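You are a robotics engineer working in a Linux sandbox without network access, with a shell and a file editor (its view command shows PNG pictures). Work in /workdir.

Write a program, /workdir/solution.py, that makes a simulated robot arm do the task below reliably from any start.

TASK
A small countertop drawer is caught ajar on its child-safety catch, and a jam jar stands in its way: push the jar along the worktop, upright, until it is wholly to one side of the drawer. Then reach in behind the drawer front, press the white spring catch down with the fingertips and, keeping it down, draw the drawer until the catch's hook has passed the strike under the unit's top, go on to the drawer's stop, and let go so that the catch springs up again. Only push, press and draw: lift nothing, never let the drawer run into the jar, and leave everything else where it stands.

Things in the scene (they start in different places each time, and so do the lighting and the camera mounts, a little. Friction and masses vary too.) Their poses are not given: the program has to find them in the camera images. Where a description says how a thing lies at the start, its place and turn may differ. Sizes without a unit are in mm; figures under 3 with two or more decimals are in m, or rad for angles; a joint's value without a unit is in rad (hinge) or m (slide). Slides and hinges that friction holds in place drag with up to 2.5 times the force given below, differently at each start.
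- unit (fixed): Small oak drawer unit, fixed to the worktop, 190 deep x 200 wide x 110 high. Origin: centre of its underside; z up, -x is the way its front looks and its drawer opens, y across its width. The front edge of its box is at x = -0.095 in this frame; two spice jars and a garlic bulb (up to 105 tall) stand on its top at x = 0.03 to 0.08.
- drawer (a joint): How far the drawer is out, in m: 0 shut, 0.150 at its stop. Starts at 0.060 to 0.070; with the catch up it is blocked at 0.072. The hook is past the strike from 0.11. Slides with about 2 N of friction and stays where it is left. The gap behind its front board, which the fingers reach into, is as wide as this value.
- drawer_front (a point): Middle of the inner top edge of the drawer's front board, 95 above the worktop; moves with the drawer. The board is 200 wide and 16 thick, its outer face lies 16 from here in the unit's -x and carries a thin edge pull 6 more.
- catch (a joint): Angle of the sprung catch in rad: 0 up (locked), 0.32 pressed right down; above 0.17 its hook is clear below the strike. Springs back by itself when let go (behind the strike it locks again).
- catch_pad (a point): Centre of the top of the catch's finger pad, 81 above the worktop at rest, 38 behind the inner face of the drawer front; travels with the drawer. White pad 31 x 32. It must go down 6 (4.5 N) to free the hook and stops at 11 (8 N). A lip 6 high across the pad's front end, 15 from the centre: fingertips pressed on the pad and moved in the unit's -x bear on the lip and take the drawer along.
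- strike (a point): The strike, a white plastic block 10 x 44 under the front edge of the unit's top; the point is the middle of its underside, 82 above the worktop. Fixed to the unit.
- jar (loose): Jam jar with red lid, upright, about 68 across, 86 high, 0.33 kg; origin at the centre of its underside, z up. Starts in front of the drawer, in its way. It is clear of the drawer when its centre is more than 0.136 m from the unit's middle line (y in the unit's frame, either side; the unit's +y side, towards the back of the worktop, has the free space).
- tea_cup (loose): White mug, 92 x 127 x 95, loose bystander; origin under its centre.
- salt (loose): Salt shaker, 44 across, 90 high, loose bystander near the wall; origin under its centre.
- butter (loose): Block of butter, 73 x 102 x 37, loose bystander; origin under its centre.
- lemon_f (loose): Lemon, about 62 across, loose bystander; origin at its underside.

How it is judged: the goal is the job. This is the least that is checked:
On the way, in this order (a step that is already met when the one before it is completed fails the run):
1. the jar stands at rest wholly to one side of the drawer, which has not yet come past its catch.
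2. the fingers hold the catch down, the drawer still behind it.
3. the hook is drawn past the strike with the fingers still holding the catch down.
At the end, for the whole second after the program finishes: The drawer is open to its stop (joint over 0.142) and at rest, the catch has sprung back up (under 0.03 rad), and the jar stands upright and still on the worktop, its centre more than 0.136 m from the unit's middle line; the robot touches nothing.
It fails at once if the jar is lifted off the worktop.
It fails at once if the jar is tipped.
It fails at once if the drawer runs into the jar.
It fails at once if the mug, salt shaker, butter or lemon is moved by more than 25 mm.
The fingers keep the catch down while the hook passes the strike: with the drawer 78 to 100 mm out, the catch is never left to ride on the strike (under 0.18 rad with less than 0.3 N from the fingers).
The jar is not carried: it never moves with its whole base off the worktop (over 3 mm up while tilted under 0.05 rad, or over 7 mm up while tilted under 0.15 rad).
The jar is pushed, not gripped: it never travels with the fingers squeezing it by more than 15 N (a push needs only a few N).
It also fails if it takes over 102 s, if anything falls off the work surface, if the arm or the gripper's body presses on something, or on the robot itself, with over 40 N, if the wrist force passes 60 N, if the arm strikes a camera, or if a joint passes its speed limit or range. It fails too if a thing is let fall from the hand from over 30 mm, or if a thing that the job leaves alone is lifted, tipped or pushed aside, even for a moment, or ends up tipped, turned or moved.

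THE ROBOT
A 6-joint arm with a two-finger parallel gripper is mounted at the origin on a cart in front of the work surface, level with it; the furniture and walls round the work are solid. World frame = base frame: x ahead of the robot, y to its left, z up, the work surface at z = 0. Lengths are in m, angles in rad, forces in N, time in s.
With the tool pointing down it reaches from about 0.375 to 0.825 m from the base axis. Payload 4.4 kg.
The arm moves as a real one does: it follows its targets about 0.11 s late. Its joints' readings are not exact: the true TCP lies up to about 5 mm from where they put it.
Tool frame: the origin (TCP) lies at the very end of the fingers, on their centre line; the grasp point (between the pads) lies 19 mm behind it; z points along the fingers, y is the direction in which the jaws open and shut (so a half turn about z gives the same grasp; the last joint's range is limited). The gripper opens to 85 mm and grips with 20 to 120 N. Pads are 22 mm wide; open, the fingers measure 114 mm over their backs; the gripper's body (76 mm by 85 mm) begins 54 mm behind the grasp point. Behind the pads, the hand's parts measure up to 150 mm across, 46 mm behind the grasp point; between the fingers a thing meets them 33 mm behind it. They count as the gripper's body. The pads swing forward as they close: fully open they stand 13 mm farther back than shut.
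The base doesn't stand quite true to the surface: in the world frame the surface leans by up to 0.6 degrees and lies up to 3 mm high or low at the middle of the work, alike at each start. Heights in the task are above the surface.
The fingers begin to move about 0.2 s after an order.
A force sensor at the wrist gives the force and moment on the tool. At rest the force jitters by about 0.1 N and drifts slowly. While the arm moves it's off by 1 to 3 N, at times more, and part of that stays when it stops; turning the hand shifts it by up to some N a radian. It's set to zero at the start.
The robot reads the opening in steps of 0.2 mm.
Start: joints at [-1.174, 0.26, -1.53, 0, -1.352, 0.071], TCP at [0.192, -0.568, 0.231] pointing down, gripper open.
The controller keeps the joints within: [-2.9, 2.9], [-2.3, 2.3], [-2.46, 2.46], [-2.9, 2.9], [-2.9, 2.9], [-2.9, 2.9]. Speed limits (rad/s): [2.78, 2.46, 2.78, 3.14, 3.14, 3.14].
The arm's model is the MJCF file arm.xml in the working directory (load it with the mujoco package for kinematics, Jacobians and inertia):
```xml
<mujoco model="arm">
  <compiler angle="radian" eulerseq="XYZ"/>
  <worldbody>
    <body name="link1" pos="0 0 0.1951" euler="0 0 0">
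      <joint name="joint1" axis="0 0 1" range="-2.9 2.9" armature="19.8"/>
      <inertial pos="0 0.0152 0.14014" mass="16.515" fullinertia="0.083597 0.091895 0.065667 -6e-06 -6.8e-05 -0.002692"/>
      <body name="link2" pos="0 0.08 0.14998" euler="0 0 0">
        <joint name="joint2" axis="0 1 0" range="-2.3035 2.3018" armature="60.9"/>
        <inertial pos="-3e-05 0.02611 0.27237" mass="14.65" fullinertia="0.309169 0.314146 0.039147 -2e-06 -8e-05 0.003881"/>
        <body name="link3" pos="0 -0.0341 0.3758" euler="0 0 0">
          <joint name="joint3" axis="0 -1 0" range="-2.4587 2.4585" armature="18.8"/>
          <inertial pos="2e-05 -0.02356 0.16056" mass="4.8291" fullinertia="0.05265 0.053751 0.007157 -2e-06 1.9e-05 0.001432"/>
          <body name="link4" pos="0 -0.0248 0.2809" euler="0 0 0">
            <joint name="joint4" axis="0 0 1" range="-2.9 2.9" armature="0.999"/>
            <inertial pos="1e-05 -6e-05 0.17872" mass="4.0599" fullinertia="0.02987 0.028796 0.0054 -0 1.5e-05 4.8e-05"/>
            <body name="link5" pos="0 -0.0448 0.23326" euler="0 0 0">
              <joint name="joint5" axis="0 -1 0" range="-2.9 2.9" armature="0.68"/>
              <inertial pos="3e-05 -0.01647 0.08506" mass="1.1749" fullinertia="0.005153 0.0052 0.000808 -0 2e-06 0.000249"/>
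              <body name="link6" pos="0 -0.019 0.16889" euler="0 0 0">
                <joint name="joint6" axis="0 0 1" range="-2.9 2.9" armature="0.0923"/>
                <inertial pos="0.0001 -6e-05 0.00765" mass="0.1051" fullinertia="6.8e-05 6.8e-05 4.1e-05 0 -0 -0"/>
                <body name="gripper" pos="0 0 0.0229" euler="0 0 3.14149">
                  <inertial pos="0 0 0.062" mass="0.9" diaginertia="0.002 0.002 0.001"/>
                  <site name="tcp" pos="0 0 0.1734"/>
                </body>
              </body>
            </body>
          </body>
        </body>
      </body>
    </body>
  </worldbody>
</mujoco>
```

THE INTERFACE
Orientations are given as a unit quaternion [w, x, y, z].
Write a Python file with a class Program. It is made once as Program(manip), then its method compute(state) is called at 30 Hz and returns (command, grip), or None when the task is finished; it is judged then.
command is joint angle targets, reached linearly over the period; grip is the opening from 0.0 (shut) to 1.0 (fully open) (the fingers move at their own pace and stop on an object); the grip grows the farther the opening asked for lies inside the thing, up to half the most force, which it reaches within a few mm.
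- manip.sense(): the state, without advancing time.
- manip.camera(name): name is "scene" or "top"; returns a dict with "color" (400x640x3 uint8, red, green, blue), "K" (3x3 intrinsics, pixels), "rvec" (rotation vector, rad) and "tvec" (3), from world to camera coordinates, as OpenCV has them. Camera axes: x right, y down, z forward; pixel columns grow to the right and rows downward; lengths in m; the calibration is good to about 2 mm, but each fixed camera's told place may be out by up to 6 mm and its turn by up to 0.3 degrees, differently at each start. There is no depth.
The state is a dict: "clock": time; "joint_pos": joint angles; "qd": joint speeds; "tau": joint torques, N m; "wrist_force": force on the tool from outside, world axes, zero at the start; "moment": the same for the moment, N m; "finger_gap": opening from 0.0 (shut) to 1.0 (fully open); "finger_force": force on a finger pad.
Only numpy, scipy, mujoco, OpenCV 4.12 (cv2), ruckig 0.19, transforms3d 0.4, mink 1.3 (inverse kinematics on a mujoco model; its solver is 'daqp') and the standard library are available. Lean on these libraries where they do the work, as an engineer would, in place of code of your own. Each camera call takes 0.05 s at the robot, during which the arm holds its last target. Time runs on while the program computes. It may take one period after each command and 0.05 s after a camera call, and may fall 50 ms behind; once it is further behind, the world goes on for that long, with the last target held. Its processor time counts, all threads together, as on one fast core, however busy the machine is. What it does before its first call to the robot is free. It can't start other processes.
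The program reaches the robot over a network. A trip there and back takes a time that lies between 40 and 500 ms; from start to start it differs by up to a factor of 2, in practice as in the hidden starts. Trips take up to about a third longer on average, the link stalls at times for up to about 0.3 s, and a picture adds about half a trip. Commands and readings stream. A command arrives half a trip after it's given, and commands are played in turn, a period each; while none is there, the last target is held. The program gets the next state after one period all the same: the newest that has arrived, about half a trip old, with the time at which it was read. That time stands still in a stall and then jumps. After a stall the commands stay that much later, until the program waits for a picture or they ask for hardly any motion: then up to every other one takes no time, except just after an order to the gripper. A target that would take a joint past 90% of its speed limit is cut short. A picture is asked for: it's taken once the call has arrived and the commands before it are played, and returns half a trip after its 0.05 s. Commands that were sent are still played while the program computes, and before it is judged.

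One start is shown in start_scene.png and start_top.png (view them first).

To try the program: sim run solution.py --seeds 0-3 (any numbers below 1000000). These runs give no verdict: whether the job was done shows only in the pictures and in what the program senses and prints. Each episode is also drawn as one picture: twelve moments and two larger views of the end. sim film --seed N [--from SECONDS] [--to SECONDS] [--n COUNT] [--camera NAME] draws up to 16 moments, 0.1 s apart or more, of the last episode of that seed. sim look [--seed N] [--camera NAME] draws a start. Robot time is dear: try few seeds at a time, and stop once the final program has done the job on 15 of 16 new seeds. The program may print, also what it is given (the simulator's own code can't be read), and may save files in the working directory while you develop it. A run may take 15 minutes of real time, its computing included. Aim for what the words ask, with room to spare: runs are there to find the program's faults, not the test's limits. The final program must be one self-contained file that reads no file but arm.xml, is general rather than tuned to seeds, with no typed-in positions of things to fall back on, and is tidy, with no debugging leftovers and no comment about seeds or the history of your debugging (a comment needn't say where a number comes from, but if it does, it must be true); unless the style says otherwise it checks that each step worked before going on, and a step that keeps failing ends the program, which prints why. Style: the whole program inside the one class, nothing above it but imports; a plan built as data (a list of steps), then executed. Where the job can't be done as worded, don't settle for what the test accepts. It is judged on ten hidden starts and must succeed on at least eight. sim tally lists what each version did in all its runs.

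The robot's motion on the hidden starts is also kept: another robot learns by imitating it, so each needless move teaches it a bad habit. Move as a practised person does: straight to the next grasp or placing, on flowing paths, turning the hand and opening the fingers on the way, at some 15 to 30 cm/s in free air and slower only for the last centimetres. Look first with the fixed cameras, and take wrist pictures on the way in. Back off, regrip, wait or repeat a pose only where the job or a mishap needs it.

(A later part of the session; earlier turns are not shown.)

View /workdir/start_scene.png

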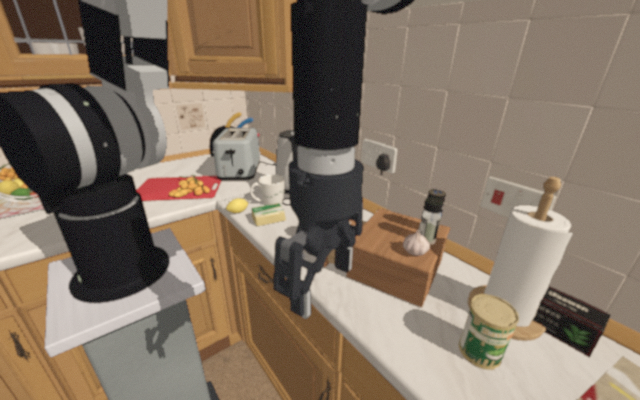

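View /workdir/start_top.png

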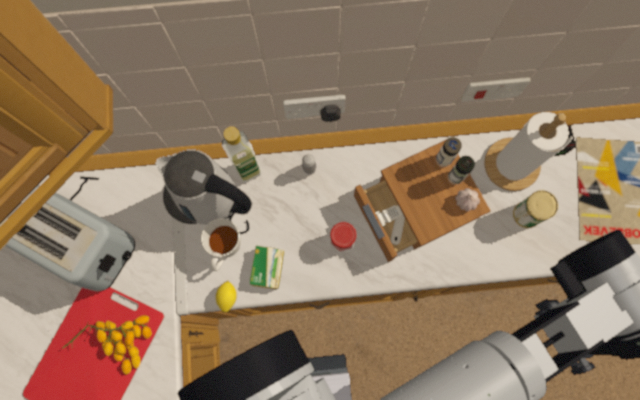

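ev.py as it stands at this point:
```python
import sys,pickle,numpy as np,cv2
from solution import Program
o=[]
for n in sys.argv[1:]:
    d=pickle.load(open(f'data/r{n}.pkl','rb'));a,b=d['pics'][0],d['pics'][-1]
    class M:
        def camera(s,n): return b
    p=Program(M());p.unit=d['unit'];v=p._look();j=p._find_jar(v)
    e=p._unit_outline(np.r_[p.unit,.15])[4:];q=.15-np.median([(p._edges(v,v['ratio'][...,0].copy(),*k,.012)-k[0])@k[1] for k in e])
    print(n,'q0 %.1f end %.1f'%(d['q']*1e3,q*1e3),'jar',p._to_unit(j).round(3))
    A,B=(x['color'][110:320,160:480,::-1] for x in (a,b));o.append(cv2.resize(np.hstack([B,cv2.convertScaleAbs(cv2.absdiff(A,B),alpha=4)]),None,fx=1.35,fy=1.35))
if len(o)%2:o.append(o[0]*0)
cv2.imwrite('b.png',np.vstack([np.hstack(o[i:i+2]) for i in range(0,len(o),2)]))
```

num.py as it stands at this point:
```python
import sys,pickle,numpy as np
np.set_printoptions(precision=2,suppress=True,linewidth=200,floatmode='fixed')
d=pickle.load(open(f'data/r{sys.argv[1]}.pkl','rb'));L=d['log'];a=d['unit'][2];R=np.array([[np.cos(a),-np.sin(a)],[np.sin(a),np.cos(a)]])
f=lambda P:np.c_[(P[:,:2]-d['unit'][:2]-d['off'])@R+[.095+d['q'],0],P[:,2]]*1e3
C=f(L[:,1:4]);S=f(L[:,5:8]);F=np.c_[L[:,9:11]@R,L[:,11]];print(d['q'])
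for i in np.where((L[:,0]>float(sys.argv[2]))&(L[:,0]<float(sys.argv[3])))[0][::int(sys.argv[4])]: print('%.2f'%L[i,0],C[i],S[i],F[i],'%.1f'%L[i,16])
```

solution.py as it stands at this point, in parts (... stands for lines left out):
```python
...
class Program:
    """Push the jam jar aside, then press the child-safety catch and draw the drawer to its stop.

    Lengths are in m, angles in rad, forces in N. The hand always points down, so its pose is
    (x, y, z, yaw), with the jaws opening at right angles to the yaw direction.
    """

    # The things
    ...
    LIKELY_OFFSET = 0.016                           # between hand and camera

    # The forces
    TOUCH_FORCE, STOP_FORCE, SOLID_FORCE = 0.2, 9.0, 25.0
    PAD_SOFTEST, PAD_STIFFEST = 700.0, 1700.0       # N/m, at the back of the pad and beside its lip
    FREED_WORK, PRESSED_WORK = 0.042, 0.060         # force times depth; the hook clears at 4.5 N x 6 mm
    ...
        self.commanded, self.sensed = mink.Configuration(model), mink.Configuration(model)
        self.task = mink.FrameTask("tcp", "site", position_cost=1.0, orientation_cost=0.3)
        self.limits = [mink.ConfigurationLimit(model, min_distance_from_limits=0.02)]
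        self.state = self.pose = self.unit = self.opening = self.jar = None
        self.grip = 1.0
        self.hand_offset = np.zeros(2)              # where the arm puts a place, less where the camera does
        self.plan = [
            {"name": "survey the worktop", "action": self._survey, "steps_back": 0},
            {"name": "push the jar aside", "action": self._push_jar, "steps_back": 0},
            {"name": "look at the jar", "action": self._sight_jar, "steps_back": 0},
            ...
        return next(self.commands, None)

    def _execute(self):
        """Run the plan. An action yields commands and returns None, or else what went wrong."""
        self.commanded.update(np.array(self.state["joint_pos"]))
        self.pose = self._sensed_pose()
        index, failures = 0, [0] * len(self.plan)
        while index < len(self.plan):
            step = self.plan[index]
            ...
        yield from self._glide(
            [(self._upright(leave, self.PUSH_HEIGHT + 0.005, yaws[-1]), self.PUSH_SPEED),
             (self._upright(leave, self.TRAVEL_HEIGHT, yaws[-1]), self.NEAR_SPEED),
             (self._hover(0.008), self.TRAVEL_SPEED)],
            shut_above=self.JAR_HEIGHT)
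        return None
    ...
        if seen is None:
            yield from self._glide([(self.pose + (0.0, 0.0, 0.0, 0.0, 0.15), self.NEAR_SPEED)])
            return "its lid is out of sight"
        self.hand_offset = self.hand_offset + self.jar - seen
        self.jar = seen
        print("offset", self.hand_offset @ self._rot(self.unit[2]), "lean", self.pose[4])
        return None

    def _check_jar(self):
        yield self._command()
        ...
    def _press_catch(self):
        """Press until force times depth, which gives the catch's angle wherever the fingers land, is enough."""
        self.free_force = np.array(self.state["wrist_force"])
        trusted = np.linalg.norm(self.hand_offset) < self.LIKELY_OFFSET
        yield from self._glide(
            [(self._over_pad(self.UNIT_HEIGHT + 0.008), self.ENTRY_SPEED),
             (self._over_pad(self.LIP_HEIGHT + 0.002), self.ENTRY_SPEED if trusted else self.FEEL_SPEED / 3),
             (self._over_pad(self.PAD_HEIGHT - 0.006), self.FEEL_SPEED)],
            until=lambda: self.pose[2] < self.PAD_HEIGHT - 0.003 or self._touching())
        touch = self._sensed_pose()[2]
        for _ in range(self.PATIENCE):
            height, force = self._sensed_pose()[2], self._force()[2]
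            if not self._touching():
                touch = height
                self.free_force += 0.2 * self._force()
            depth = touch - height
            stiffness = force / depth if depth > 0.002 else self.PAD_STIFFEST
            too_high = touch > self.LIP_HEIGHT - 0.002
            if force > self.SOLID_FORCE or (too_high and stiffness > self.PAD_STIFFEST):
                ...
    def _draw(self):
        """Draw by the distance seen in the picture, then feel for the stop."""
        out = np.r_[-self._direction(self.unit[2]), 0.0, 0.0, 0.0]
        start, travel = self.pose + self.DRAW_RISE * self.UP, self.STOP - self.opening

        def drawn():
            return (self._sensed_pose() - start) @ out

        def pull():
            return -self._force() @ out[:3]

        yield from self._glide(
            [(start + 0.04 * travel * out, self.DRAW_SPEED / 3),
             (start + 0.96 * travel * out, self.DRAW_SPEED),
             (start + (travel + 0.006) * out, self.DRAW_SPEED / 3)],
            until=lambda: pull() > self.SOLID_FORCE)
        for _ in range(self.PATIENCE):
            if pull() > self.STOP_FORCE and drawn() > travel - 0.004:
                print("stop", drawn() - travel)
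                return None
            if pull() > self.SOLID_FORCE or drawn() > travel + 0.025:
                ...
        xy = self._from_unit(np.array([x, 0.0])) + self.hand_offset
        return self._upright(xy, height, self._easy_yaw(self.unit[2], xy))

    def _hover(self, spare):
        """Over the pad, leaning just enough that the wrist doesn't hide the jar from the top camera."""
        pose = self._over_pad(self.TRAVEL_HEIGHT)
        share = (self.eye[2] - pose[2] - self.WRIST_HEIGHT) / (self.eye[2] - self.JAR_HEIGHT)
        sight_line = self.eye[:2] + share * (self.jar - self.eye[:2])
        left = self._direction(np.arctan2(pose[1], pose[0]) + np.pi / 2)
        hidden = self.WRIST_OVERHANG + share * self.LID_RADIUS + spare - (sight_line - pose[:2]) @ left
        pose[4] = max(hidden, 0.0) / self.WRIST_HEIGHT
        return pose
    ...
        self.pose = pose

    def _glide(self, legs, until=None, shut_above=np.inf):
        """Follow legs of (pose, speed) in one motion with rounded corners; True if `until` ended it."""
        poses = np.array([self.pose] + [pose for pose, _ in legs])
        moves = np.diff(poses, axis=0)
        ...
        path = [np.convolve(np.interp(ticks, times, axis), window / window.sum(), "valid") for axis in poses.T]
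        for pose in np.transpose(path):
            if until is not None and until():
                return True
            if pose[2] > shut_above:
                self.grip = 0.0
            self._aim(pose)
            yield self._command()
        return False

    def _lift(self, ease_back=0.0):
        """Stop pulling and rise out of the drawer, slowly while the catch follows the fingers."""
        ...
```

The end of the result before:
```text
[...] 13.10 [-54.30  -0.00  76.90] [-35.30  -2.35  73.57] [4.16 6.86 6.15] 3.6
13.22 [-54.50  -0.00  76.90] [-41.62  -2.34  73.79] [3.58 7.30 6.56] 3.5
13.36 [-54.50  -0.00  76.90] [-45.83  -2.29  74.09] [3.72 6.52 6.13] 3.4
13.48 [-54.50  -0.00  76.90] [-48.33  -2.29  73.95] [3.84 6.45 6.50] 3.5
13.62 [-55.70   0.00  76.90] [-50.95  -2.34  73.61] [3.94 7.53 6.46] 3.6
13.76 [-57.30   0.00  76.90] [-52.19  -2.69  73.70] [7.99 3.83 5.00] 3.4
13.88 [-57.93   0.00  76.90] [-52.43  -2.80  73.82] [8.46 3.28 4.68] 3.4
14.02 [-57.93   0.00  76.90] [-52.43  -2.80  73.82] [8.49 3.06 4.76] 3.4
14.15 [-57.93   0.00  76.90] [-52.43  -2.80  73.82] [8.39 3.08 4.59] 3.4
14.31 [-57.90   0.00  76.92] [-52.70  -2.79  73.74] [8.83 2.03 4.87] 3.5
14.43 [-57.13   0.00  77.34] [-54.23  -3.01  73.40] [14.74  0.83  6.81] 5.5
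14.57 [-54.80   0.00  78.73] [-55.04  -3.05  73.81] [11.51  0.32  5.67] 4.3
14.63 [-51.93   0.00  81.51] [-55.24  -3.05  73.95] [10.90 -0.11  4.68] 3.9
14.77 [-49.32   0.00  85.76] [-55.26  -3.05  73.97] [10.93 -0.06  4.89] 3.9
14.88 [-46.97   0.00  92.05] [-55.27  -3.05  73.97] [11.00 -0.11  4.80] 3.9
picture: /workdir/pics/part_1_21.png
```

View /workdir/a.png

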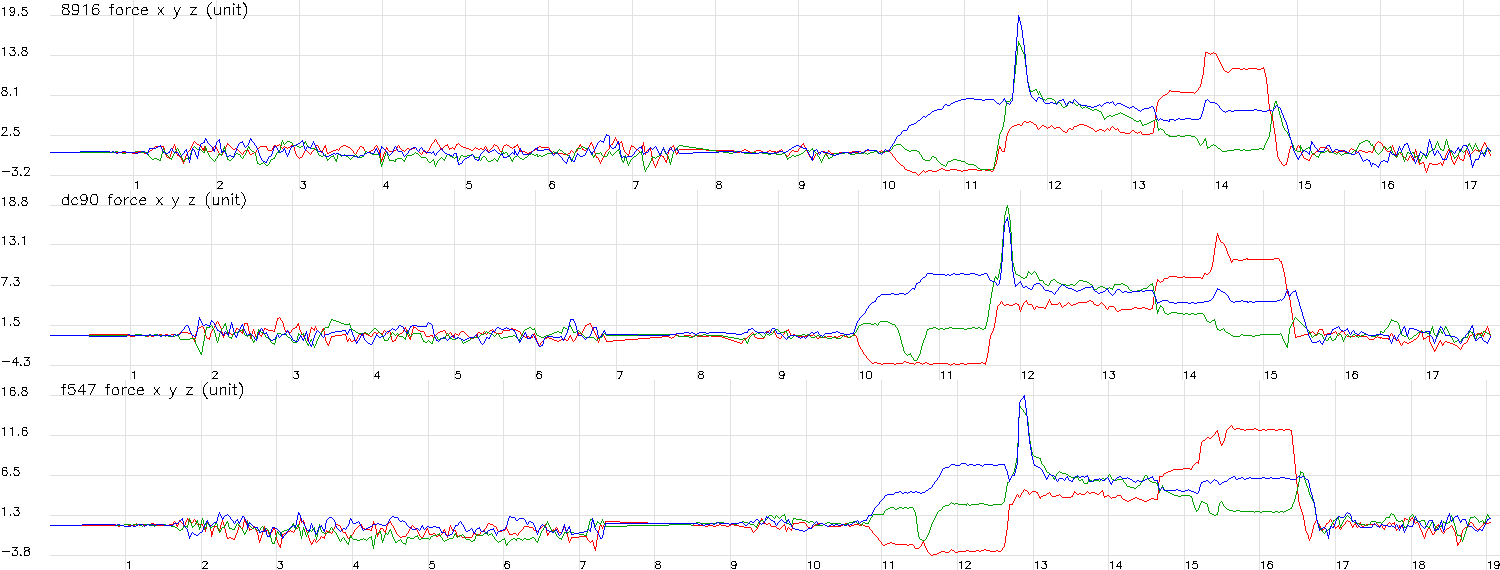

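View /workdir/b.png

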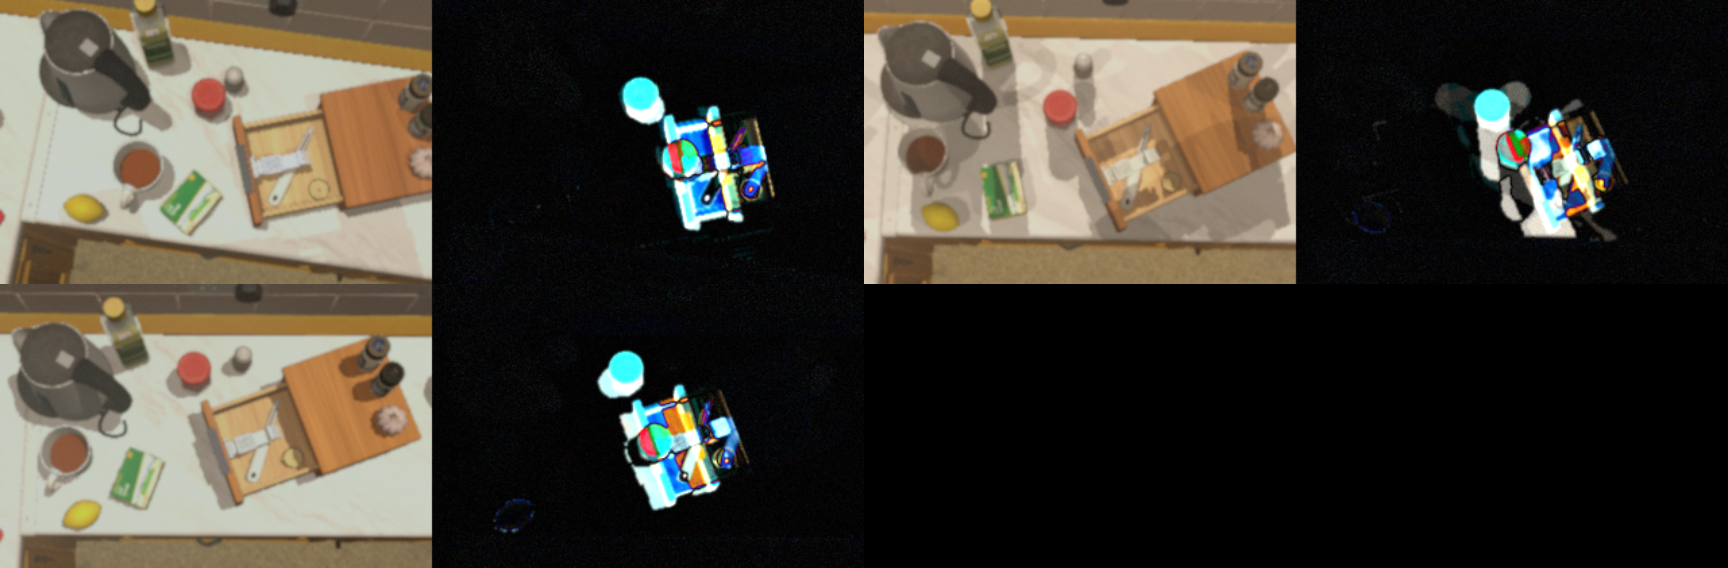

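```bash
cd /workdir; python - <<'E'
import re
s=open('solution.py').read()
s='\n'.join(l for l in s.split('\n') if not re.search(r'self\.(dbg|us|ui|ss) =|print\("(touch|stop|offset)"',l))
s=s.replace('''        self.hand_offset = self.hand_offset + self.jar - seen
        self.jar = seen
''','''        offset = self.hand_offset + self.jar - seen
        if np.linalg.norm(offset) < self.LIKELY_OFFSET:
            self.hand_offset, self.offset_known = offset, True
        self.jar = seen
''')
s=s.replace("        trusted = np.linalg.norm(self.hand_offset) < self.LIKELY_OFFSET\n","        speed = self.ENTRY_SPEED if self.offset_known else self.FEEL_SPEED / 3\n").replace("self.ENTRY_SPEED if trusted else self.FEEL_SPEED / 3)","speed)")
s=s.replace('''        self.state = self.pose = self.unit = self.opening = self.jar = None
        self.grip = 1.0
''','''        self.state = self.pose = self.free_force = None
        self.grip = 1.0
        self.unit = self.opening = self.jar = self.salt = None
        self.eye = self.room_low = self.room_high = None
''').replace("less where the camera does\n","less where the camera does\n        self.offset_known = False\n")
s=s.replace("self.PAD_HEIGHT - 0.006), self.FEEL","self.PAD_HEIGHT - 0.008), self.FEEL").replace("self.PAD_HEIGHT - 0.003 or","self.PAD_HEIGHT - 0.0045 or")
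s=s.replace("if depth > 0.002 else self.PAD_STIFFEST","if depth > 0.002 else (self.PAD_SOFTEST + self.PAD_STIFFEST) / 2")
s=s.replace('''        def pull():
            return -self._force() @ out[:3]
''','''        def pull():
            pulls.append(-self._force() @ out[:3])
            return np.median(pulls[-5:])
''').replace("self.STOP - self.opening\n\n","self.STOP - self.opening\n        pulls = []\n\n")
s=s.replace('''        for _ in range(self.PATIENCE):
            if pull() > self.STOP_FORCE and drawn() > travel - 0.004:
                return None
            if pull() > self.SOLID_FORCE or''','''        drag = np.median(pulls[len(pulls) // 2:])
        for _ in range(self.PATIENCE):
            force = pull()
            if force > drag + self.STOP_FORCE and drawn() > travel - 0.004:
                return None
            if force > self.SOLID_FORCE or''').replace("0.2, 9.0, 25.0","0.2, 3.5, 25.0")
s=s.replace("self._hover(0.008)","self._hover()").replace("def _hover(self, spare)","def _hover(self)").replace("self.LID_RADIUS + spare -","self.LID_RADIUS + 0.008 -")
s=s.replace('''    Lengths are in m, angles in rad, forces in N. The hand always points down, so its pose is
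    (x, y, z, yaw), with the jaws opening at right angles to the yaw direction.
''','''    Lengths are in m, angles in rad, forces in N. A hand pose is (x, y, z, yaw, lean): the fingers
    point down, the jaws open at right angles to the yaw direction, and lean tips the wrist to the
    right as seen from the base.
''')
s=s.replace('''"""Run the plan. An action yields commands and returns None, or else what went wrong."""''','''"""Run the plan. An action yields commands and returns None, or else what went wrong.

        After a failure the plan resumes `steps_back` steps earlier.
        """''')
s=s.replace('''"""Follow legs of (pose, speed) in one motion with rounded corners; True if `until` ended it."""''','''"""Follow legs of (pose, speed) in one motion with rounded corners, or until `until()` holds."""''').replace("                return True\n","                return\n").replace("        return False\n","")
open('solution.py','w').write(s)
E
(sed 's/self.hand_offset, self.offset_known = offset, True/self.hand_offset, self.offset_known = offset - 0.011 * self._direction(self.unit[2]), True/' solution.py; echo SCENE=0; cat wrap.txt) > dev.py; sim run dev.py --seeds 3 | tee out.txt;  L=$(awk '/ log /{print $2}' out.txt); python ev.py $L; python num.py $L 9 19 6; cat solution.py
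```

```text
seed 3: ran (30.33 s, 0.22 s of it while the program computed)
  peaks (forces smoothed over 0.04 s; joint_speed as a share of its limit): {'wrist_N': 54.59, 'joint_speed': 0.42}
  printed:
    log 5a7f
    Failed to press the catch: the fingers did not feel its pad give way.
    Failed to press the catch: the fingers did not feel its pad give way.
seed 3 drawn, picture: /workdir/pics/film_17_3.png
1 run
5a7f q0 60.8 end 150.5 jar [-0.249  0.158]
0.06081470751439624
9.02 [31.91  0.00 81.57] [30.95  0.75 87.53] [3.30 1.75 3.47] 2.2
9.12 [31.91  0.00 81.72] [30.85  0.62 84.78] [0.80 2.58 6.81] 3.7
9.42 [31.91  0.00 86.53] [31.27  0.87 83.79] [-5.12 -3.03 10.14] 4.5
9.62 [31.91  0.00 95.86] [31.27  0.86 81.94] [-4.94 -3.06 14.56] 6.2
9.83 [ 31.91   0.00 120.84] [31.22  0.84 81.76] [-4.50 -2.67 16.82] 7.3
10.03 [ 31.91   0.00 134.77] [30.85  0.60 82.62] [4.37 2.93 9.97] 5.7
10.13 [ 31.91   0.00 133.40] [29.69 -0.11 85.02] [4.74 5.33 5.43] 3.2
10.39 [ 31.91   0.00 131.00] [ 27.19  -1.72 112.93] [-1.33  0.29 -0.91] 0.0
10.61 [ 31.91   0.00 129.80] [ 35.06   2.53 140.37] [ 0.16 -0.17  0.41] 0.0
10.81 [ 31.91   0.00 129.80] [ 34.23   1.42 137.48] [-0.47 -0.13 -0.32] 0.0
11.03 [ 31.91   0.00 127.44] [ 32.44   0.27 131.82] [-0.10 -0.25 -0.16] 0.0
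11.23 [ 31.91   0.00 125.04] [ 31.43  -0.37 129.39] [-0.01 -0.34 -0.08] 0.0
11.40 [ 31.91   0.00 122.64] [ 31.86  -0.10 129.13] [-0.12 -0.07 -0.39] 0.0
11.60 [ 31.91   0.00 121.05] [ 32.25   0.15 128.12] [-0.08 -0.36 -0.28] 0.0
11.82 [ 31.91   0.00 118.83] [ 32.08   0.05 124.92] [-0.11 -0.21 -0.51] 0.0
11.96 [ 31.91   0.00 116.43] [ 31.85  -0.10 122.61] [-0.37  0.19 -0.55] 0.0
12.20 [ 31.91   0.00 114.03] [ 31.90  -0.07 120.65] [-0.18 -0.37 -0.14] 0.0
12.38 [ 31.91   0.00 112.01] [ 32.11   0.06 119.06] [-0.26 -0.13 -0.06] 0.0
12.58 [ 31.91   0.00 109.61] [ 31.87  -0.08 116.17] [-0.28 -0.04 -0.57] 0.0
12.79 [ 31.91   0.00 107.21] [ 31.90  -0.07 113.67] [-0.16 -0.23  0.07] 0.0
12.99 [ 31.91   0.00 104.81] [ 31.98  -0.02 111.81] [-0.22 -0.04 -0.26] 0.0
13.20 [ 31.91   0.00 102.41] [ 31.96  -0.03 109.31] [-0.29 -0.24 -0.12] 0.0
13.38 [ 31.91   0.00 100.01] [ 31.90  -0.07 107.08] [0.17 0.05 0.14] 0.0
13.52 [31.91  0.00 98.34] [ 31.92  -0.06 105.41] [ 0.00 -0.23 -0.31] 0.0
13.82 [31.91  0.00 95.99] [ 31.94  -0.04 101.87] [ 0.19 -0.22  0.06] 0.0
13.97 [31.91  0.00 93.59] [31.93 -0.05 99.94] [-0.49 -0.27 -0.30] 0.0
14.18 [31.91  0.00 91.19] [31.89 -0.08 97.76] [-0.15 -0.12 -0.14] 0.0
14.43 [31.91  0.00 88.79] [31.95 -0.04 94.93] [-0.10  0.20 -0.14] 0.0
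14.64 [31.91  0.00 86.39] [31.99 -0.02 92.98] [-0.15 -0.55 -0.30] 0.0
14.84 [31.91  0.00 83.99] [31.96 -0.04 90.59] [-0.02 -0.74 -0.31] 0.0
14.93 [31.91  0.00 82.33] [31.91 -0.07 89.40] [-0.18 -0.51 -0.03] 0.0
15.18 [31.91  0.00 81.13] [31.91 -0.07 86.54] [-0.19 -0.26  1.54] 0.5
15.43 [31.91 -0.00 79.83] [32.02 -0.01 84.62] [-0.50 -0.79  4.52] 1.5
15.63 [31.95 -0.00 82.06] [32.15  0.08 82.86] [ 0.03 -0.31  7.57] 2.7
15.79 [31.99 -0.00 89.00] [32.29  0.16 81.62] [-0.49 -0.94  9.31] 3.2
16.02 [ 31.99  -0.00 105.06] [32.18  0.10 80.23] [-0.52  0.10 12.05] 4.0
16.23 [ 31.99  -0.00 130.98] [32.18  0.10 80.24] [-0.40  0.33 11.89] 4.0
16.41 [ 31.99  -0.00 135.00] [29.96 -1.28 83.28] [4.88 5.73 3.71] 3.2
16.58 [ 31.99  -0.00 132.60] [24.87 -4.53 96.92] [-1.05 -0.59 -1.00] 0.0
16.82 [ 31.99  -0.00 130.20] [ 34.61   1.65 136.87] [0.32 0.08 0.68] 0.0
17.01 [ 31.99  -0.00 130.20] [ 34.74   1.73 139.23] [-0.28 -0.06  0.16] 0.0
17.18 [ 31.99  -0.00 128.60] [ 33.30   0.82 134.81] [-0.34  0.42 -0.57] 0.0
17.38 [ 31.99  -0.00 126.20] [ 32.38   0.23 131.09] [ 0.04 -0.25 -0.22] 0.0
17.62 [ 31.99  -0.00 123.80] [ 31.61  -0.26 129.61] [-0.24 -0.10 -0.10] 0.0
17.81 [ 31.99  -0.00 121.89] [ 32.23   0.14 128.96] [-0.37 -0.01 -0.08] 0.0
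18.02 [ 31.99  -0.00 120.03] [ 32.31   0.19 126.94] [ 0.11 -0.36  0.07] 0.0
18.16 [ 31.99  -0.00 117.75] [ 32.06   0.03 124.39] [ 0.57 -0.21  0.17] 0.0
18.32 [ 31.99  -0.00 115.35] [ 31.82  -0.12 122.00] [0.02 0.28 0.19] 0.0
18.63 [ 31.99  -0.00 112.95] [ 32.20   0.12 119.90] [ 0.10  0.03 -0.04] 0.0
18.82 [ 31.99  -0.00 110.59] [ 31.98  -0.02 117.39] [-0.08 -0.07 -0.28] 0.0
import cv2
import mink
import mujoco
import numpy as np
from scipy import ndimage
from scipy.optimize import least_squares


class Program:
    """Push the jam jar aside, then press the child-safety catch and draw the drawer to its stop.

    Lengths are in m, angles in rad, forces in N. A hand pose is (x, y, z, yaw, lean): the fingers
    point down, the jaws open at right angles to the yaw direction, and lean tips the wrist to the
    right as seen from the base.
    """

    # The things
    UNIT_HALF_DEPTH, UNIT_HALF_WIDTH, UNIT_HEIGHT = 0.095, 0.100, 0.110
    TOP_HALF_DEPTH, TOP_HALF_WIDTH = 0.097, 0.104   # the top overhangs the box a little
    BOARD_THICKNESS, BOARD_HEIGHT, PULL_DEPTH = 0.016, 0.095, 0.006
    AJAR, STOP = 0.065, 0.150
    PAD_HEIGHT, LIP_HEIGHT = 0.081, 0.087
    LIP_OFFSET = 0.023                              # from the board's inner face
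    JAR_RADIUS, JAR_HEIGHT, LID_RADIUS, JAR_CLEAR = 0.034, 0.086, 0.0315, 0.136
    SALT_RADIUS, SALT_CAP_HEIGHT = 0.022, 0.085
    BUTTER_HEIGHT = 0.037

    # The robot
    PERIOD = 1 / 30
    FULL_OPENING, FINGER_HALF_WIDTH = 0.085, 0.011
    WRIST_HEIGHT, WRIST_OVERHANG = 0.365, 0.157     # above the TCP, and to its left seen from the base
    FINGER_HALF_SPAN, KNUCKLE_HALF_SPAN, KNUCKLE_HEIGHT = 0.050, 0.065, 0.150   # while pushing

    # The motion
    UP = np.array([0.0, 0.0, 1.0, 0.0, 0.0])
    TRAVEL_SPEED, NEAR_SPEED, ENTRY_SPEED = 0.28, 0.20, 0.08
    PUSH_SPEED, DRAW_SPEED, FEEL_SPEED = 0.08, 0.06, 0.012
    TURN_SPEED, LEAN_SPEED = 1.8, 0.5
    TRIES, PATIENCE = 3, 240                        # per step; periods spent feeling for a contact
    TRAVEL_HEIGHT = 0.135
    PUSH_GAP, PUSH_HEIGHT, PUSH_RUN_UP, JAR_GOAL = 0.036, 0.056, 0.022, 0.160
    DRAW_RISE = 0.002                               # the hand sinks a little when it starts to draw
    LIKELY_OFFSET = 0.016                           # between hand and camera

    # The forces
    TOUCH_FORCE, STOP_FORCE, SOLID_FORCE = 0.2, 3.5, 25.0
    PAD_SOFTEST, PAD_STIFFEST = 700.0, 1700.0       # N/m, at the back of the pad and beside its lip
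    FREED_WORK, PRESSED_WORK = 0.042, 0.060         # force times depth; the hook clears at 4.5 N x 6 mm

    # The plan view of the worktop
    MAP_ORIGIN, MAP_SHAPE, CELL = (0.25, -0.65), (280, 500), 0.002
    BLACK = 0.4                                     # as a share of the worktop's brightness
    EDGE_BLEED = 0.001                              # blur widens a coloured area by this much

    def __init__(self, manip):
        self.manip = manip
        self.grid = self.MAP_ORIGIN + self.CELL * np.indices(self.MAP_SHAPE).transpose(1, 2, 0)
        model = mujoco.MjModel.from_xml_path("arm.xml")
        self.commanded, self.sensed = mink.Configuration(model), mink.Configuration(model)
        self.task = mink.FrameTask("tcp", "site", position_cost=1.0, orientation_cost=0.3)
        self.limits = [mink.ConfigurationLimit(model, min_distance_from_limits=0.02)]
        self.state = self.pose = self.free_force = None
        self.grip = 1.0
        self.unit = self.opening = self.jar = self.salt = None
        self.eye = self.room_low = self.room_high = None
        self.hand_offset = np.zeros(2)              # where the arm puts a place, less where the camera does
        self.offset_known = False
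        self.plan = [
            {"name": "survey the worktop", "action": self._survey, "steps_back": 0},
            {"name": "push the jar aside", "action": self._push_jar, "steps_back": 0},
            {"name": "look at the jar", "action": self._sight_jar, "steps_back": 0},
            {"name": "get the jar clear", "action": self._check_jar, "steps_back": 2},
            {"name": "press the catch", "action": self._press_catch, "steps_back": 0},
            {"name": "draw the drawer", "action": self._draw, "steps_back": 1},
            {"name": "let go of the catch", "action": self._let_go, "steps_back": 0},
        ]
        self.commands = self._execute()

    def compute(self, state):
        self.state = state
        return next(self.commands, None)

    def _execute(self):
        """Run the plan. An action yields commands and returns None, or else what went wrong.

        After a failure the plan resumes `steps_back` steps earlier.
        """
        self.commanded.update(np.array(self.state["joint_pos"]))
        self.pose = self._sensed_pose()
        index, failures = 0, [0] * len(self.plan)
        while index < len(self.plan):
            step = self.plan[index]
            fault = yield from step["action"]()
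            if fault is None:
                index += 1
                continue
            print(f"Failed to {step['name']}: {fault}.")
            failures[index] += 1
            if failures[index] == self.TRIES:
                print("Giving up.")
                return
            index -= step["steps_back"]

    # ---------------------------------------------------------------- steps

    def _survey(self):
        yield self._command()
        view = self._look()
        self.jar = self._find_jar(view)
        if self.jar is None:
            return "can't find the jar"
        fit = self._find_unit(view)
        if fit is None:
            return "can't find the drawer unit"
        self.unit, self.opening = fit[:3], np.clip(fit[3], self.AJAR - 0.005, self.AJAR + 0.005)
        self.eye = -view["R"].T @ view["tvec"]
        self.room_low, self.room_high = self._map_room(view)
        return None

    def _push_jar(self):
        """Push with the fingers a little apart, so that the jar seats itself between them."""
        track, headings = self._plan_push()
        ahead = self._direction(headings)
        hand = track - self._seat_distance() * ahead + self.hand_offset
        yaws = headings + self._easy_yaw(headings[0], hand[0]) - headings[0]
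        start, leave = hand[0] - self.PUSH_RUN_UP * ahead[0], hand[-1] - 0.015 * ahead[-1]
        self.grip = self.PUSH_GAP / self.FULL_OPENING
        yield from self._glide(
            [(self._upright(start, self.TRAVEL_HEIGHT, yaws[0]), self.TRAVEL_SPEED),
             (self._upright(start, self.PUSH_HEIGHT + 0.015, yaws[0]), self.NEAR_SPEED),
             (self._upright(start, self.PUSH_HEIGHT, yaws[0]), self.PUSH_SPEED),
             *[(self._upright(xy, self.PUSH_HEIGHT, yaw), self.PUSH_SPEED) for xy, yaw in zip(hand, yaws)]])
        self.jar = track[-1]
        yield from self._glide(
            [(self._upright(leave, self.PUSH_HEIGHT + 0.005, yaws[-1]), self.PUSH_SPEED),
             (self._upright(leave, self.TRAVEL_HEIGHT, yaws[-1]), self.NEAR_SPEED),
             (self._hover(), self.TRAVEL_SPEED)],
            shut_above=self.JAR_HEIGHT)
        return None

    def _sight_jar(self):
        """The jar stands where the fingers left it, so seeing it ties the camera to the hand."""
        seen = self._find_jar(self._look())
        if seen is None:
            yield from self._glide([(self.pose + (0.0, 0.0, 0.0, 0.0, 0.15), self.NEAR_SPEED)])
            return "its lid is out of sight"
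        offset = self.hand_offset + self.jar - seen
        if np.linalg.norm(offset) < self.LIKELY_OFFSET:
            self.hand_offset, self.offset_known = offset, True
        self.jar = seen
        return None

    def _check_jar(self):
        yield self._command()
        aside = self._to_unit(self.jar)[1]
        if aside < self.JAR_CLEAR + 0.006:
            return f"it is only {aside * 1000:.0f} mm from the middle line"
        return None

    def _press_catch(self):
        """Press until force times depth, which gives the catch's angle wherever the fingers land, is enough."""
        self.free_force = np.array(self.state["wrist_force"])
        speed = self.ENTRY_SPEED if self.offset_known else self.FEEL_SPEED / 3
        yield from self._glide(
            [(self._over_pad(self.UNIT_HEIGHT + 0.008), self.ENTRY_SPEED),
             (self._over_pad(self.LIP_HEIGHT + 0.002), speed),
             (self._over_pad(self.PAD_HEIGHT - 0.008), self.FEEL_SPEED)],
            until=lambda: self.pose[2] < self.PAD_HEIGHT - 0.0045 or self._touching())
        touch = self._sensed_pose()[2]
        for _ in range(self.PATIENCE):
            height, force = self._sensed_pose()[2], self._force()[2]
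            if not self._touching():
                touch = height
                self.free_force += 0.2 * self._force()
            depth = touch - height
            stiffness = force / depth if depth > 0.002 else (self.PAD_SOFTEST + self.PAD_STIFFEST) / 2
            too_high = touch > self.LIP_HEIGHT - 0.002
            if force > self.SOLID_FORCE or (too_high and stiffness > self.PAD_STIFFEST):
                if too_high:                                        # on the lip, or else on the unit's top
                    nudge = 0.005 if touch < self.BOARD_HEIGHT else -0.005
                    self.hand_offset = self.hand_offset + nudge * self._direction(self.unit[2])
                break
            if height < self.PAD_HEIGHT - 0.022:
                break
            full_depth = np.sqrt(self.PRESSED_WORK / np.clip(stiffness, self.PAD_SOFTEST, self.PAD_STIFFEST))
            remaining = self.pose[2] - (touch - full_depth)
            if depth > 0.003 and force * depth > self.FREED_WORK and remaining < 0.0005:
                return None
            self._aim(self.pose - np.clip(remaining, 0.0, self.FEEL_SPEED * self.PERIOD) * self.UP)
            yield self._command()
        yield from self._lift()
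        return "the fingers did not feel its pad give way"

    def _draw(self):
        """Draw by the distance seen in the picture, then feel for the stop."""
        out = np.r_[-self._direction(self.unit[2]), 0.0, 0.0, 0.0]
        start, travel = self.pose + self.DRAW_RISE * self.UP, self.STOP - self.opening
        pulls = []

        def drawn():
            return (self._sensed_pose() - start) @ out

        def pull():
            pulls.append(-self._force() @ out[:3])
            return np.median(pulls[-5:])

        yield from self._glide(
            [(start + 0.04 * travel * out, self.DRAW_SPEED / 3),
             (start + 0.96 * travel * out, self.DRAW_SPEED),
             (start + (travel + 0.006) * out, self.DRAW_SPEED / 3)],
            until=lambda: pull() > self.SOLID_FORCE)
        drag = np.median(pulls[len(pulls) // 2:])
        for _ in range(self.PATIENCE):
            force = pull()
            if force > drag + self.STOP_FORCE and drawn() > travel - 0.004:
                return None
            if force > self.SOLID_FORCE or drawn() > travel + 0.025:
                break
            slack = drawn() + 0.0055 - (self.pose - start) @ out     # readings come late: never lead them by much
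            self._aim(self.pose + np.clip(slack, 0.0, self.FEEL_SPEED * self.PERIOD) * out)
            yield self._command()
        self.opening = min(self.opening + drawn(), self.STOP)
< truncated lines 283-310 >
...y."""
        joints = self.commanded.q
        neutral = self.pose[3] + joints[5] - joints[0] + np.arctan2(xy[1], xy[0])
        return yaw + np.pi * np.round((neutral - yaw) / np.pi)

    def _to_unit(self, xy):
        return (xy - self.unit[:2]) @ self._rot(self.unit[2])

    def _from_unit(self, xy):
        return self.unit[:2] + xy @ self._rot(self.unit[2]).T

    def _seat_distance(self):
        """From the TCP to the centre of a jar that rests against both fingers."""
        return self.FINGER_HALF_WIDTH + np.sqrt(self.JAR_RADIUS ** 2 - (self.PUSH_GAP / 2) ** 2)

    def _over_pad(self, height):
        """Hand pose over the pad, clear of both the catch's lip and the front edge of the unit."""
        lip = -self.UNIT_HALF_DEPTH - self.opening + self.LIP_OFFSET
        x = min((lip - self.UNIT_HALF_DEPTH) / 2, lip + 2 * self.FINGER_HALF_WIDTH)
        xy = self._from_unit(np.array([x, 0.0])) + self.hand_offset
        return self._upright(xy, height, self._easy_yaw(self.unit[2], xy))

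    def _hover(self):
        """Over the pad, leaning just enough that the wrist doesn't hide the jar from the top camera."""
        pose = self._over_pad(self.TRAVEL_HEIGHT)
        share = (self.eye[2] - pose[2] - self.WRIST_HEIGHT) / (self.eye[2] - self.JAR_HEIGHT)
        sight_line = self.eye[:2] + share * (self.jar - self.eye[:2])
        left = self._direction(np.arctan2(pose[1], pose[0]) + np.pi / 2)
        hidden = self.WRIST_OVERHANG + share * self.LID_RADIUS + 0.008 - (sight_line - pose[:2]) @ left
        pose[4] = max(hidden, 0.0) / self.WRIST_HEIGHT
        return pose

    def _distance_to_unit(self, xy):
        """Distance in plan to the unit with its drawer as it stands; negative inside."""
        front = -self.UNIT_HALF_DEPTH - self.opening - self.BOARD_THICKNESS - self.PULL_DEPTH / 2
        centre, half = (front + self.UNIT_HALF_DEPTH) / 2, (self.UNIT_HALF_DEPTH - front) / 2
        beyond = np.abs(self._to_unit(xy) - (centre, 0.0)) - (half, self.UNIT_HALF_WIDTH)
        return np.linalg.norm(np.maximum(beyond, 0.0), axis=-1) + np.minimum(beyond.max(-1), 0.0)

    def _plan_push(self):
        """The gentle arc with the most room for jar and hand, as (jar centres, headings)."""
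        x0, y0 = self._to_unit(self.jar)
        slants = np.radians(np.arange(-40, 52, 4))
        first, last = (a.reshape(-1, 1) for a in np.meshgrid(slants, slants))
        share = np.linspace(0.0, 1.0, 25)
        slant = first + (last - first) * share
        y = y0 + (self.JAR_GOAL - y0) * share
        x = x0 + (np.cumsum(np.tan(slant), axis=1) - np.tan(first)) * (y[1] - y[0])
        track = self._from_unit(np.stack(np.broadcast_arrays(x, y), axis=-1))
        headings = self.unit[2] + np.pi / 2 - slant
        behind = self._seat_distance() + self.PUSH_RUN_UP * (share == 0.0)
        hand = track - behind[:, None] * self._direction(headings)
        across = self._direction(headings + np.pi / 2)
        gaps = [self._distance_to_unit(track) - self.JAR_RADIUS,
                self._lookup(self.room_low, track) - self.JAR_RADIUS]
        for side in (-across, across):
            finger = hand + self.FINGER_HALF_SPAN * side
            gaps += [self._distance_to_unit(finger),
                     np.linalg.norm(finger - self.salt, axis=-1) - self.SALT_RADIUS,
                     self._lookup(self.room_high, hand + (self.KNUCKLE_HALF_SPAN - 0.02) * side) - 0.02]
        gaps = np.min(gaps, axis=-1)
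        detour = (first ** 2 + last ** 2 + (last - first) ** 2).ravel()
        best = np.argmin(np.exp(-gaps / 0.008).sum(0) + 0.1 * detour)
        return track[best], headings[best]

    # ---------------------------------------------------------------- motion

    def _command(self):
        return self.commanded.q.copy(), self.grip

    def _sensed_pose(self):
        self.sensed.update(np.array(self.state["joint_pos"]))
        frame = self.sensed.get_transform_frame_to_world("tcp", "site").as_matrix()
        return np.r_[frame[:3, 3], np.arctan2(frame[1, 0], frame[0, 0]), 0.0]

    def _force(self):
        return self.state["wrist_force"] - self.free_force

    def _touching(self):
        return self.state["finger_force"] > self.TOUCH_FORCE

    def _aim(self, pose):
        """Solve for the joints at a pose next to the last one."""
        lean = mink.SO3.exp(pose[4] * np.r_[pose[:2] / np.linalg.norm(pose[:2]), 0.0])
        rotation = lean @ mink.SO3.from_z_radians(pose[3]) @ mink.SO3.from_x_radians(np.pi)
        self.task.set_target(mink.SE3.from_rotation_and_translation(rotation, pose[:3]))
        for _ in range(2):
            velocity = mink.solve_ik(self.commanded, [self.task], self.PERIOD, "daqp", 1e-8, limits=self.limits)
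            self.commanded.integrate_inplace(velocity, self.PERIOD)
        self.pose = pose

    def _glide(self, legs, until=None, shut_above=np.inf):
        """Follow legs of (pose, speed) in one motion with rounded corners, or until `until()` holds."""
        poses = np.array([self.pose] + [pose for pose, _ in legs])
        moves = np.diff(poses, axis=0)
        spans = np.max([np.linalg.norm(moves[:, :3], axis=1) / [speed for _, speed in legs],
                        np.abs(moves[:, 3]) / self.TURN_SPEED, np.abs(moves[:, 4]) / self.LEAN_SPEED], axis=0)
        times = np.r_[0.0, np.cumsum(spans)]
        window = np.hanning(15)[1:-1]
        ticks = self.PERIOD * np.arange(2 - len(window), np.ceil(times[-1] / self.PERIOD) + len(window))
        path = [np.convolve(np.interp(ticks, times, axis), window / window.sum(), "valid") for axis in poses.T]
        for pose in np.transpose(path):
            if until is not None and until():
                return
            if pose[2] > shut_above:
                self.grip = 0.0
            self._aim(pose)
            yield self._command()

    def _lift(self, ease_back=0.0):
        """Stop pulling and rise out of the drawer, slowly while the catch follows the fingers."""
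        back = np.r_[self._direction(self.unit[2]), 0.0, 0.0, 0.0]
        slack = self.pose + np.clip((self._sensed_pose() - self.pose) @ back, 0.0, 0.01) * back
        clear = slack + ease_back * back + 0.016 * self.UP
        yield from self._glide([(slack + 0.003 * self.UP, self.ENTRY_SPEED / 3),
                                (clear, self.ENTRY_SPEED / 2),
                                (clear + (self.TRAVEL_HEIGHT - clear[2]) * self.UP, self.NEAR_SPEED)])

    # ---------------------------------------------------------------- vision

    def _look(self):
        """A top picture, balanced to the worktop, with log(R/G) and log(G/B), which shadows hardly change."""
        view = dict(self.manip.camera("top"))
        view["R"] = cv2.Rodrigues(np.asarray(view["rvec"], float))[0]
        rgb = view["color"].astype(np.float32) + 6.0
        samples = self._sample(view, rgb, self.grid[::4, ::4], 0.0).reshape(-1, 3)
        view["rgb"] = rgb / np.median(samples[samples.max(1) < 1.4 * samples.min(1)], axis=0)
        view["ratio"] = np.log(view["rgb"][..., :2] / view["rgb"][..., 1:])
        return view

    @staticmethod
    def _sample(view, image, xy, height):
        """Values of a picture at a 2-D array of world points, all at one height."""
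        pixels = (xy @ view["R"][:, :2].T + (view["R"][:, 2] * height + view["tvec"])) @ view["K"].T
        pixels = (pixels[..., :2] / pixels[..., 2:]).astype(np.float32)
        return cv2.remap(image, pixels, None, cv2.INTER_LINEAR, borderMode=cv2.BORDER_REPLICATE)

    def _lookup(self, plan_view, xy):
        cells = np.moveaxis((xy - self.MAP_ORIGIN) / self.CELL, -1, 0)
        return ndimage.map_coordinates(plan_view, cells, order=1, mode="nearest")

    def _edges(self, view, image, points, normals, height, reach):
        """Move each point along its normal to where the picture falls most steeply."""
        steps = np.arange(-reach, reach, 0.00025)
        profiles = self._sample(view, image, points[:, None] + steps[:, None] * normals[..., None, :], height)
        slope = ndimage.gaussian_filter1d(profiles, 5, axis=1, order=1, mode="nearest")
        return points + steps[slope.argmin(1), None] * normals

    def _find_jar(self, view):
        """Centre of the round red lid, or None."""
        ratio = self._sample(view, view["ratio"], self.grid, self.JAR_HEIGHT)
        red = ((ratio[..., 0] > 0.4) & (ratio[..., 1] < 0.4 * ratio[..., 0])).astype(np.float32)
        radius = self.CELL * np.hypot(*np.mgrid[-24:25, -24:25])
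        disc, ring = radius < self.LID_RADIUS, (radius > 0.038) & (radius < 0.048)
        score = cv2.filter2D(red, -1, disc / disc.sum() - ring / ring.sum())
        if score.max() < 0.4:
            return None
        centre = self.grid[np.unravel_index(score.argmax(), score.shape)]
        redness = view["rgb"][..., 0] - view["rgb"][..., 1]
        rays = self._direction(np.radians(np.arange(0, 360, 6)))
        for reach in (0.014, 0.007):
            rim = self._edges(view, redness, centre + self.LID_RADIUS * rays, rays, self.JAR_HEIGHT, reach)
            fit = least_squares(lambda c: np.linalg.norm(rim - c, axis=1) - self.LID_RADIUS,
                                centre, loss="cauchy", f_scale=0.001)
            centre = fit.x
        return centre if np.mean(np.abs(fit.fun) < 0.002) > 0.5 else None

    def _match_unit(self, view):
        """Rough (x, y, yaw) of the unit, from the outlines of its top and of the board facing the jar. Or None."""
        grid = self.grid[::2, ::2]
        oak = np.clip(self._sample(view, view["ratio"], grid, self.UNIT_HEIGHT)[..., 0] / 0.4, 0.0, 1.0)
        offsets = 2 * self.CELL * np.mgrid[-56:57, -56:57].transpose(1, 2, 0)
        board = -self.UNIT_HALF_DEPTH - self.AJAR - self.BOARD_THICKNESS / 2
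        best_score, best = 0.15, None
        for yaw in np.radians(np.arange(-180, 0, 3)):   # its +y side looks away from the robot
            x, y = (offsets @ self._rot(yaw)).transpose(2, 0, 1)
            beyond = np.minimum(np.abs(x) - self.TOP_HALF_DEPTH, np.abs(x - board) - self.BOARD_THICKNESS / 2)
            beyond = np.maximum(beyond, np.abs(y) - self.TOP_HALF_WIDTH)
            inside, outside = (beyond < 0.0) & (beyond > -0.012), (beyond > 0.0) & (beyond < 0.012)
            score = cv2.filter2D(oak, -1, inside / inside.sum() - outside / outside.sum())
            jar_x, jar_y = ((self.jar - grid) @ self._rot(yaw)).transpose(2, 0, 1)
            score[(jar_x > board) | (np.abs(jar_y) > self.JAR_CLEAR)] = 0.0
            if score.max() > best_score:
                best_score, best = score.max(), np.r_[grid[np.unravel_index(score.argmax(), score.shape)], yaw]
        return best

    def _unit_outline(self, fit):
        """The edges of the top and the board's inner edge, as (world points, outward normal, height)."""
        depth, width = self.TOP_HALF_DEPTH + self.EDGE_BLEED, self.TOP_HALF_WIDTH + self.EDGE_BLEED
        inner = -self.UNIT_HALF_DEPTH - fit[3] + self.EDGE_BLEED
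        edges = [((-depth, -0.085), (-depth, 0.085), 24, (-1, 0), self.UNIT_HEIGHT),
                 ((depth, -0.09), (depth, 0.0), 16, (1, 0), self.UNIT_HEIGHT),
                 ((-0.085, width), (0.06, width), 20, (0, 1), self.UNIT_HEIGHT),
                 ((-0.085, -width), (0.085, -width), 20, (0, -1), self.UNIT_HEIGHT),
                 ((inner, 0.052), (inner, 0.08), 12, (1, 0), self.BOARD_HEIGHT),
                 ((inner, -0.052), (inner, -0.08), 12, (1, 0), self.BOARD_HEIGHT)]
        turn = self._rot(fit[2])
        return [(fit[:2] + np.linspace(a, b, count) @ turn.T, turn @ normal, height)
                for a, b, count, normal, height in edges]

    def _find_unit(self, view):
        """(x, y, yaw, drawer opening) fitted to the edges of the oak, or None."""
        def misfit(guess, seen):
            return np.concatenate([(found - points) @ normal
                                   for found, (points, normal, _) in zip(seen, self._unit_outline(guess))])

        rough = self._match_unit(view)
        if rough is None:
            return None
        guess = np.r_[rough, self.AJAR]
        oak = view["ratio"][..., 0].copy()
        for reach in (0.012, 0.008, 0.005):
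            seen = [self._edges(view, oak, *edge, reach) for edge in self._unit_outline(guess)]
            fit = least_squares(misfit, guess, args=(seen,), loss="soft_l1", f_scale=0.001)
            guess = fit.x
        return guess if np.mean(np.abs(fit.fun) < 0.002) > 0.75 else None

    def _find_salt(self, view, candidates):
        """The cell that looks most like the shaker: a pale cap with a dark body on the camera's side."""
        shade = np.log(self._sample(view, view["rgb"].mean(2), self.grid, self.SALT_CAP_HEIGHT))
        slope = np.stack(np.gradient(ndimage.gaussian_filter(shade, 0.8)), axis=-1)
        slope /= np.linalg.norm(slope, axis=-1, keepdims=True) + 0.01
        far = self._direction(np.radians(np.arange(-90, 91, 15)))
        near = -self._direction(np.radians(np.arange(-60, 61, 10)))
        arcs = [(0.017 * far, far), (0.013 * near, -near), ((-0.018, 0.0) - 0.019 * far, -far)]
        fits = [np.mean([np.roll(slope @ brighter, np.round(-point / self.CELL).astype(int), axis=(0, 1))
                         for point, brighter in zip(*arc)], axis=0) for arc in arcs]
        score = (np.mean(fits, axis=0) + np.min(fits, axis=0)) * candidates
        return self.grid[np.unravel_index(score.argmax(), score.shape)]

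    def _map_room(self, view):
        """Plan views of the distance to other things: on the worktop, and at the height of the knuckles."""
        def distance(taken):
            return self.CELL * ndimage.distance_transform_edt(~taken)

        from_unit = self._distance_to_unit(self.grid)
        from_jar = np.linalg.norm(self.grid - self.jar, axis=-1) - self.JAR_RADIUS
        elsewhere = (from_unit > 0.025) & (from_jar > 0.012)
        ratio = cv2.blur(self._sample(view, view["ratio"], self.grid, self.BUTTER_HEIGHT), (3, 3))
        green = ratio[..., 0] < -0.2
        pale_rim = (distance(green) < 0.016) & (ratio[..., 1] > 0.06)   # of the butter's wrapper
        coloured = green | pale_rim | (ratio.max(2) > 0.3)
        low_light, high_light = (self._sample(view, view["rgb"].max(2), self.grid, height)
                                 for height in (self.BUTTER_HEIGHT, self.KNUCKLE_HEIGHT))
        cord = low_light < 0.6 * ndimage.grey_closing(low_light, size=5)
        low = distance((coloured | cord | (low_light < self.BLACK)) & elsewhere)
        x, y = self._to_unit(self.grid).transpose(2, 0, 1)
        towards_wall = (self.grid[..., 0] > self.unit[0]) & (x < self.UNIT_HALF_DEPTH) & (y > self.TOP_HALF_WIDTH)
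        self.salt = self._find_salt(view, towards_wall & ~coloured)
        low = np.minimum(low, np.linalg.norm(self.grid - self.salt, axis=-1) - self.SALT_RADIUS)
        return low, distance(ndimage.binary_opening(high_light < self.BLACK, iterations=5) & elsewhere)
```

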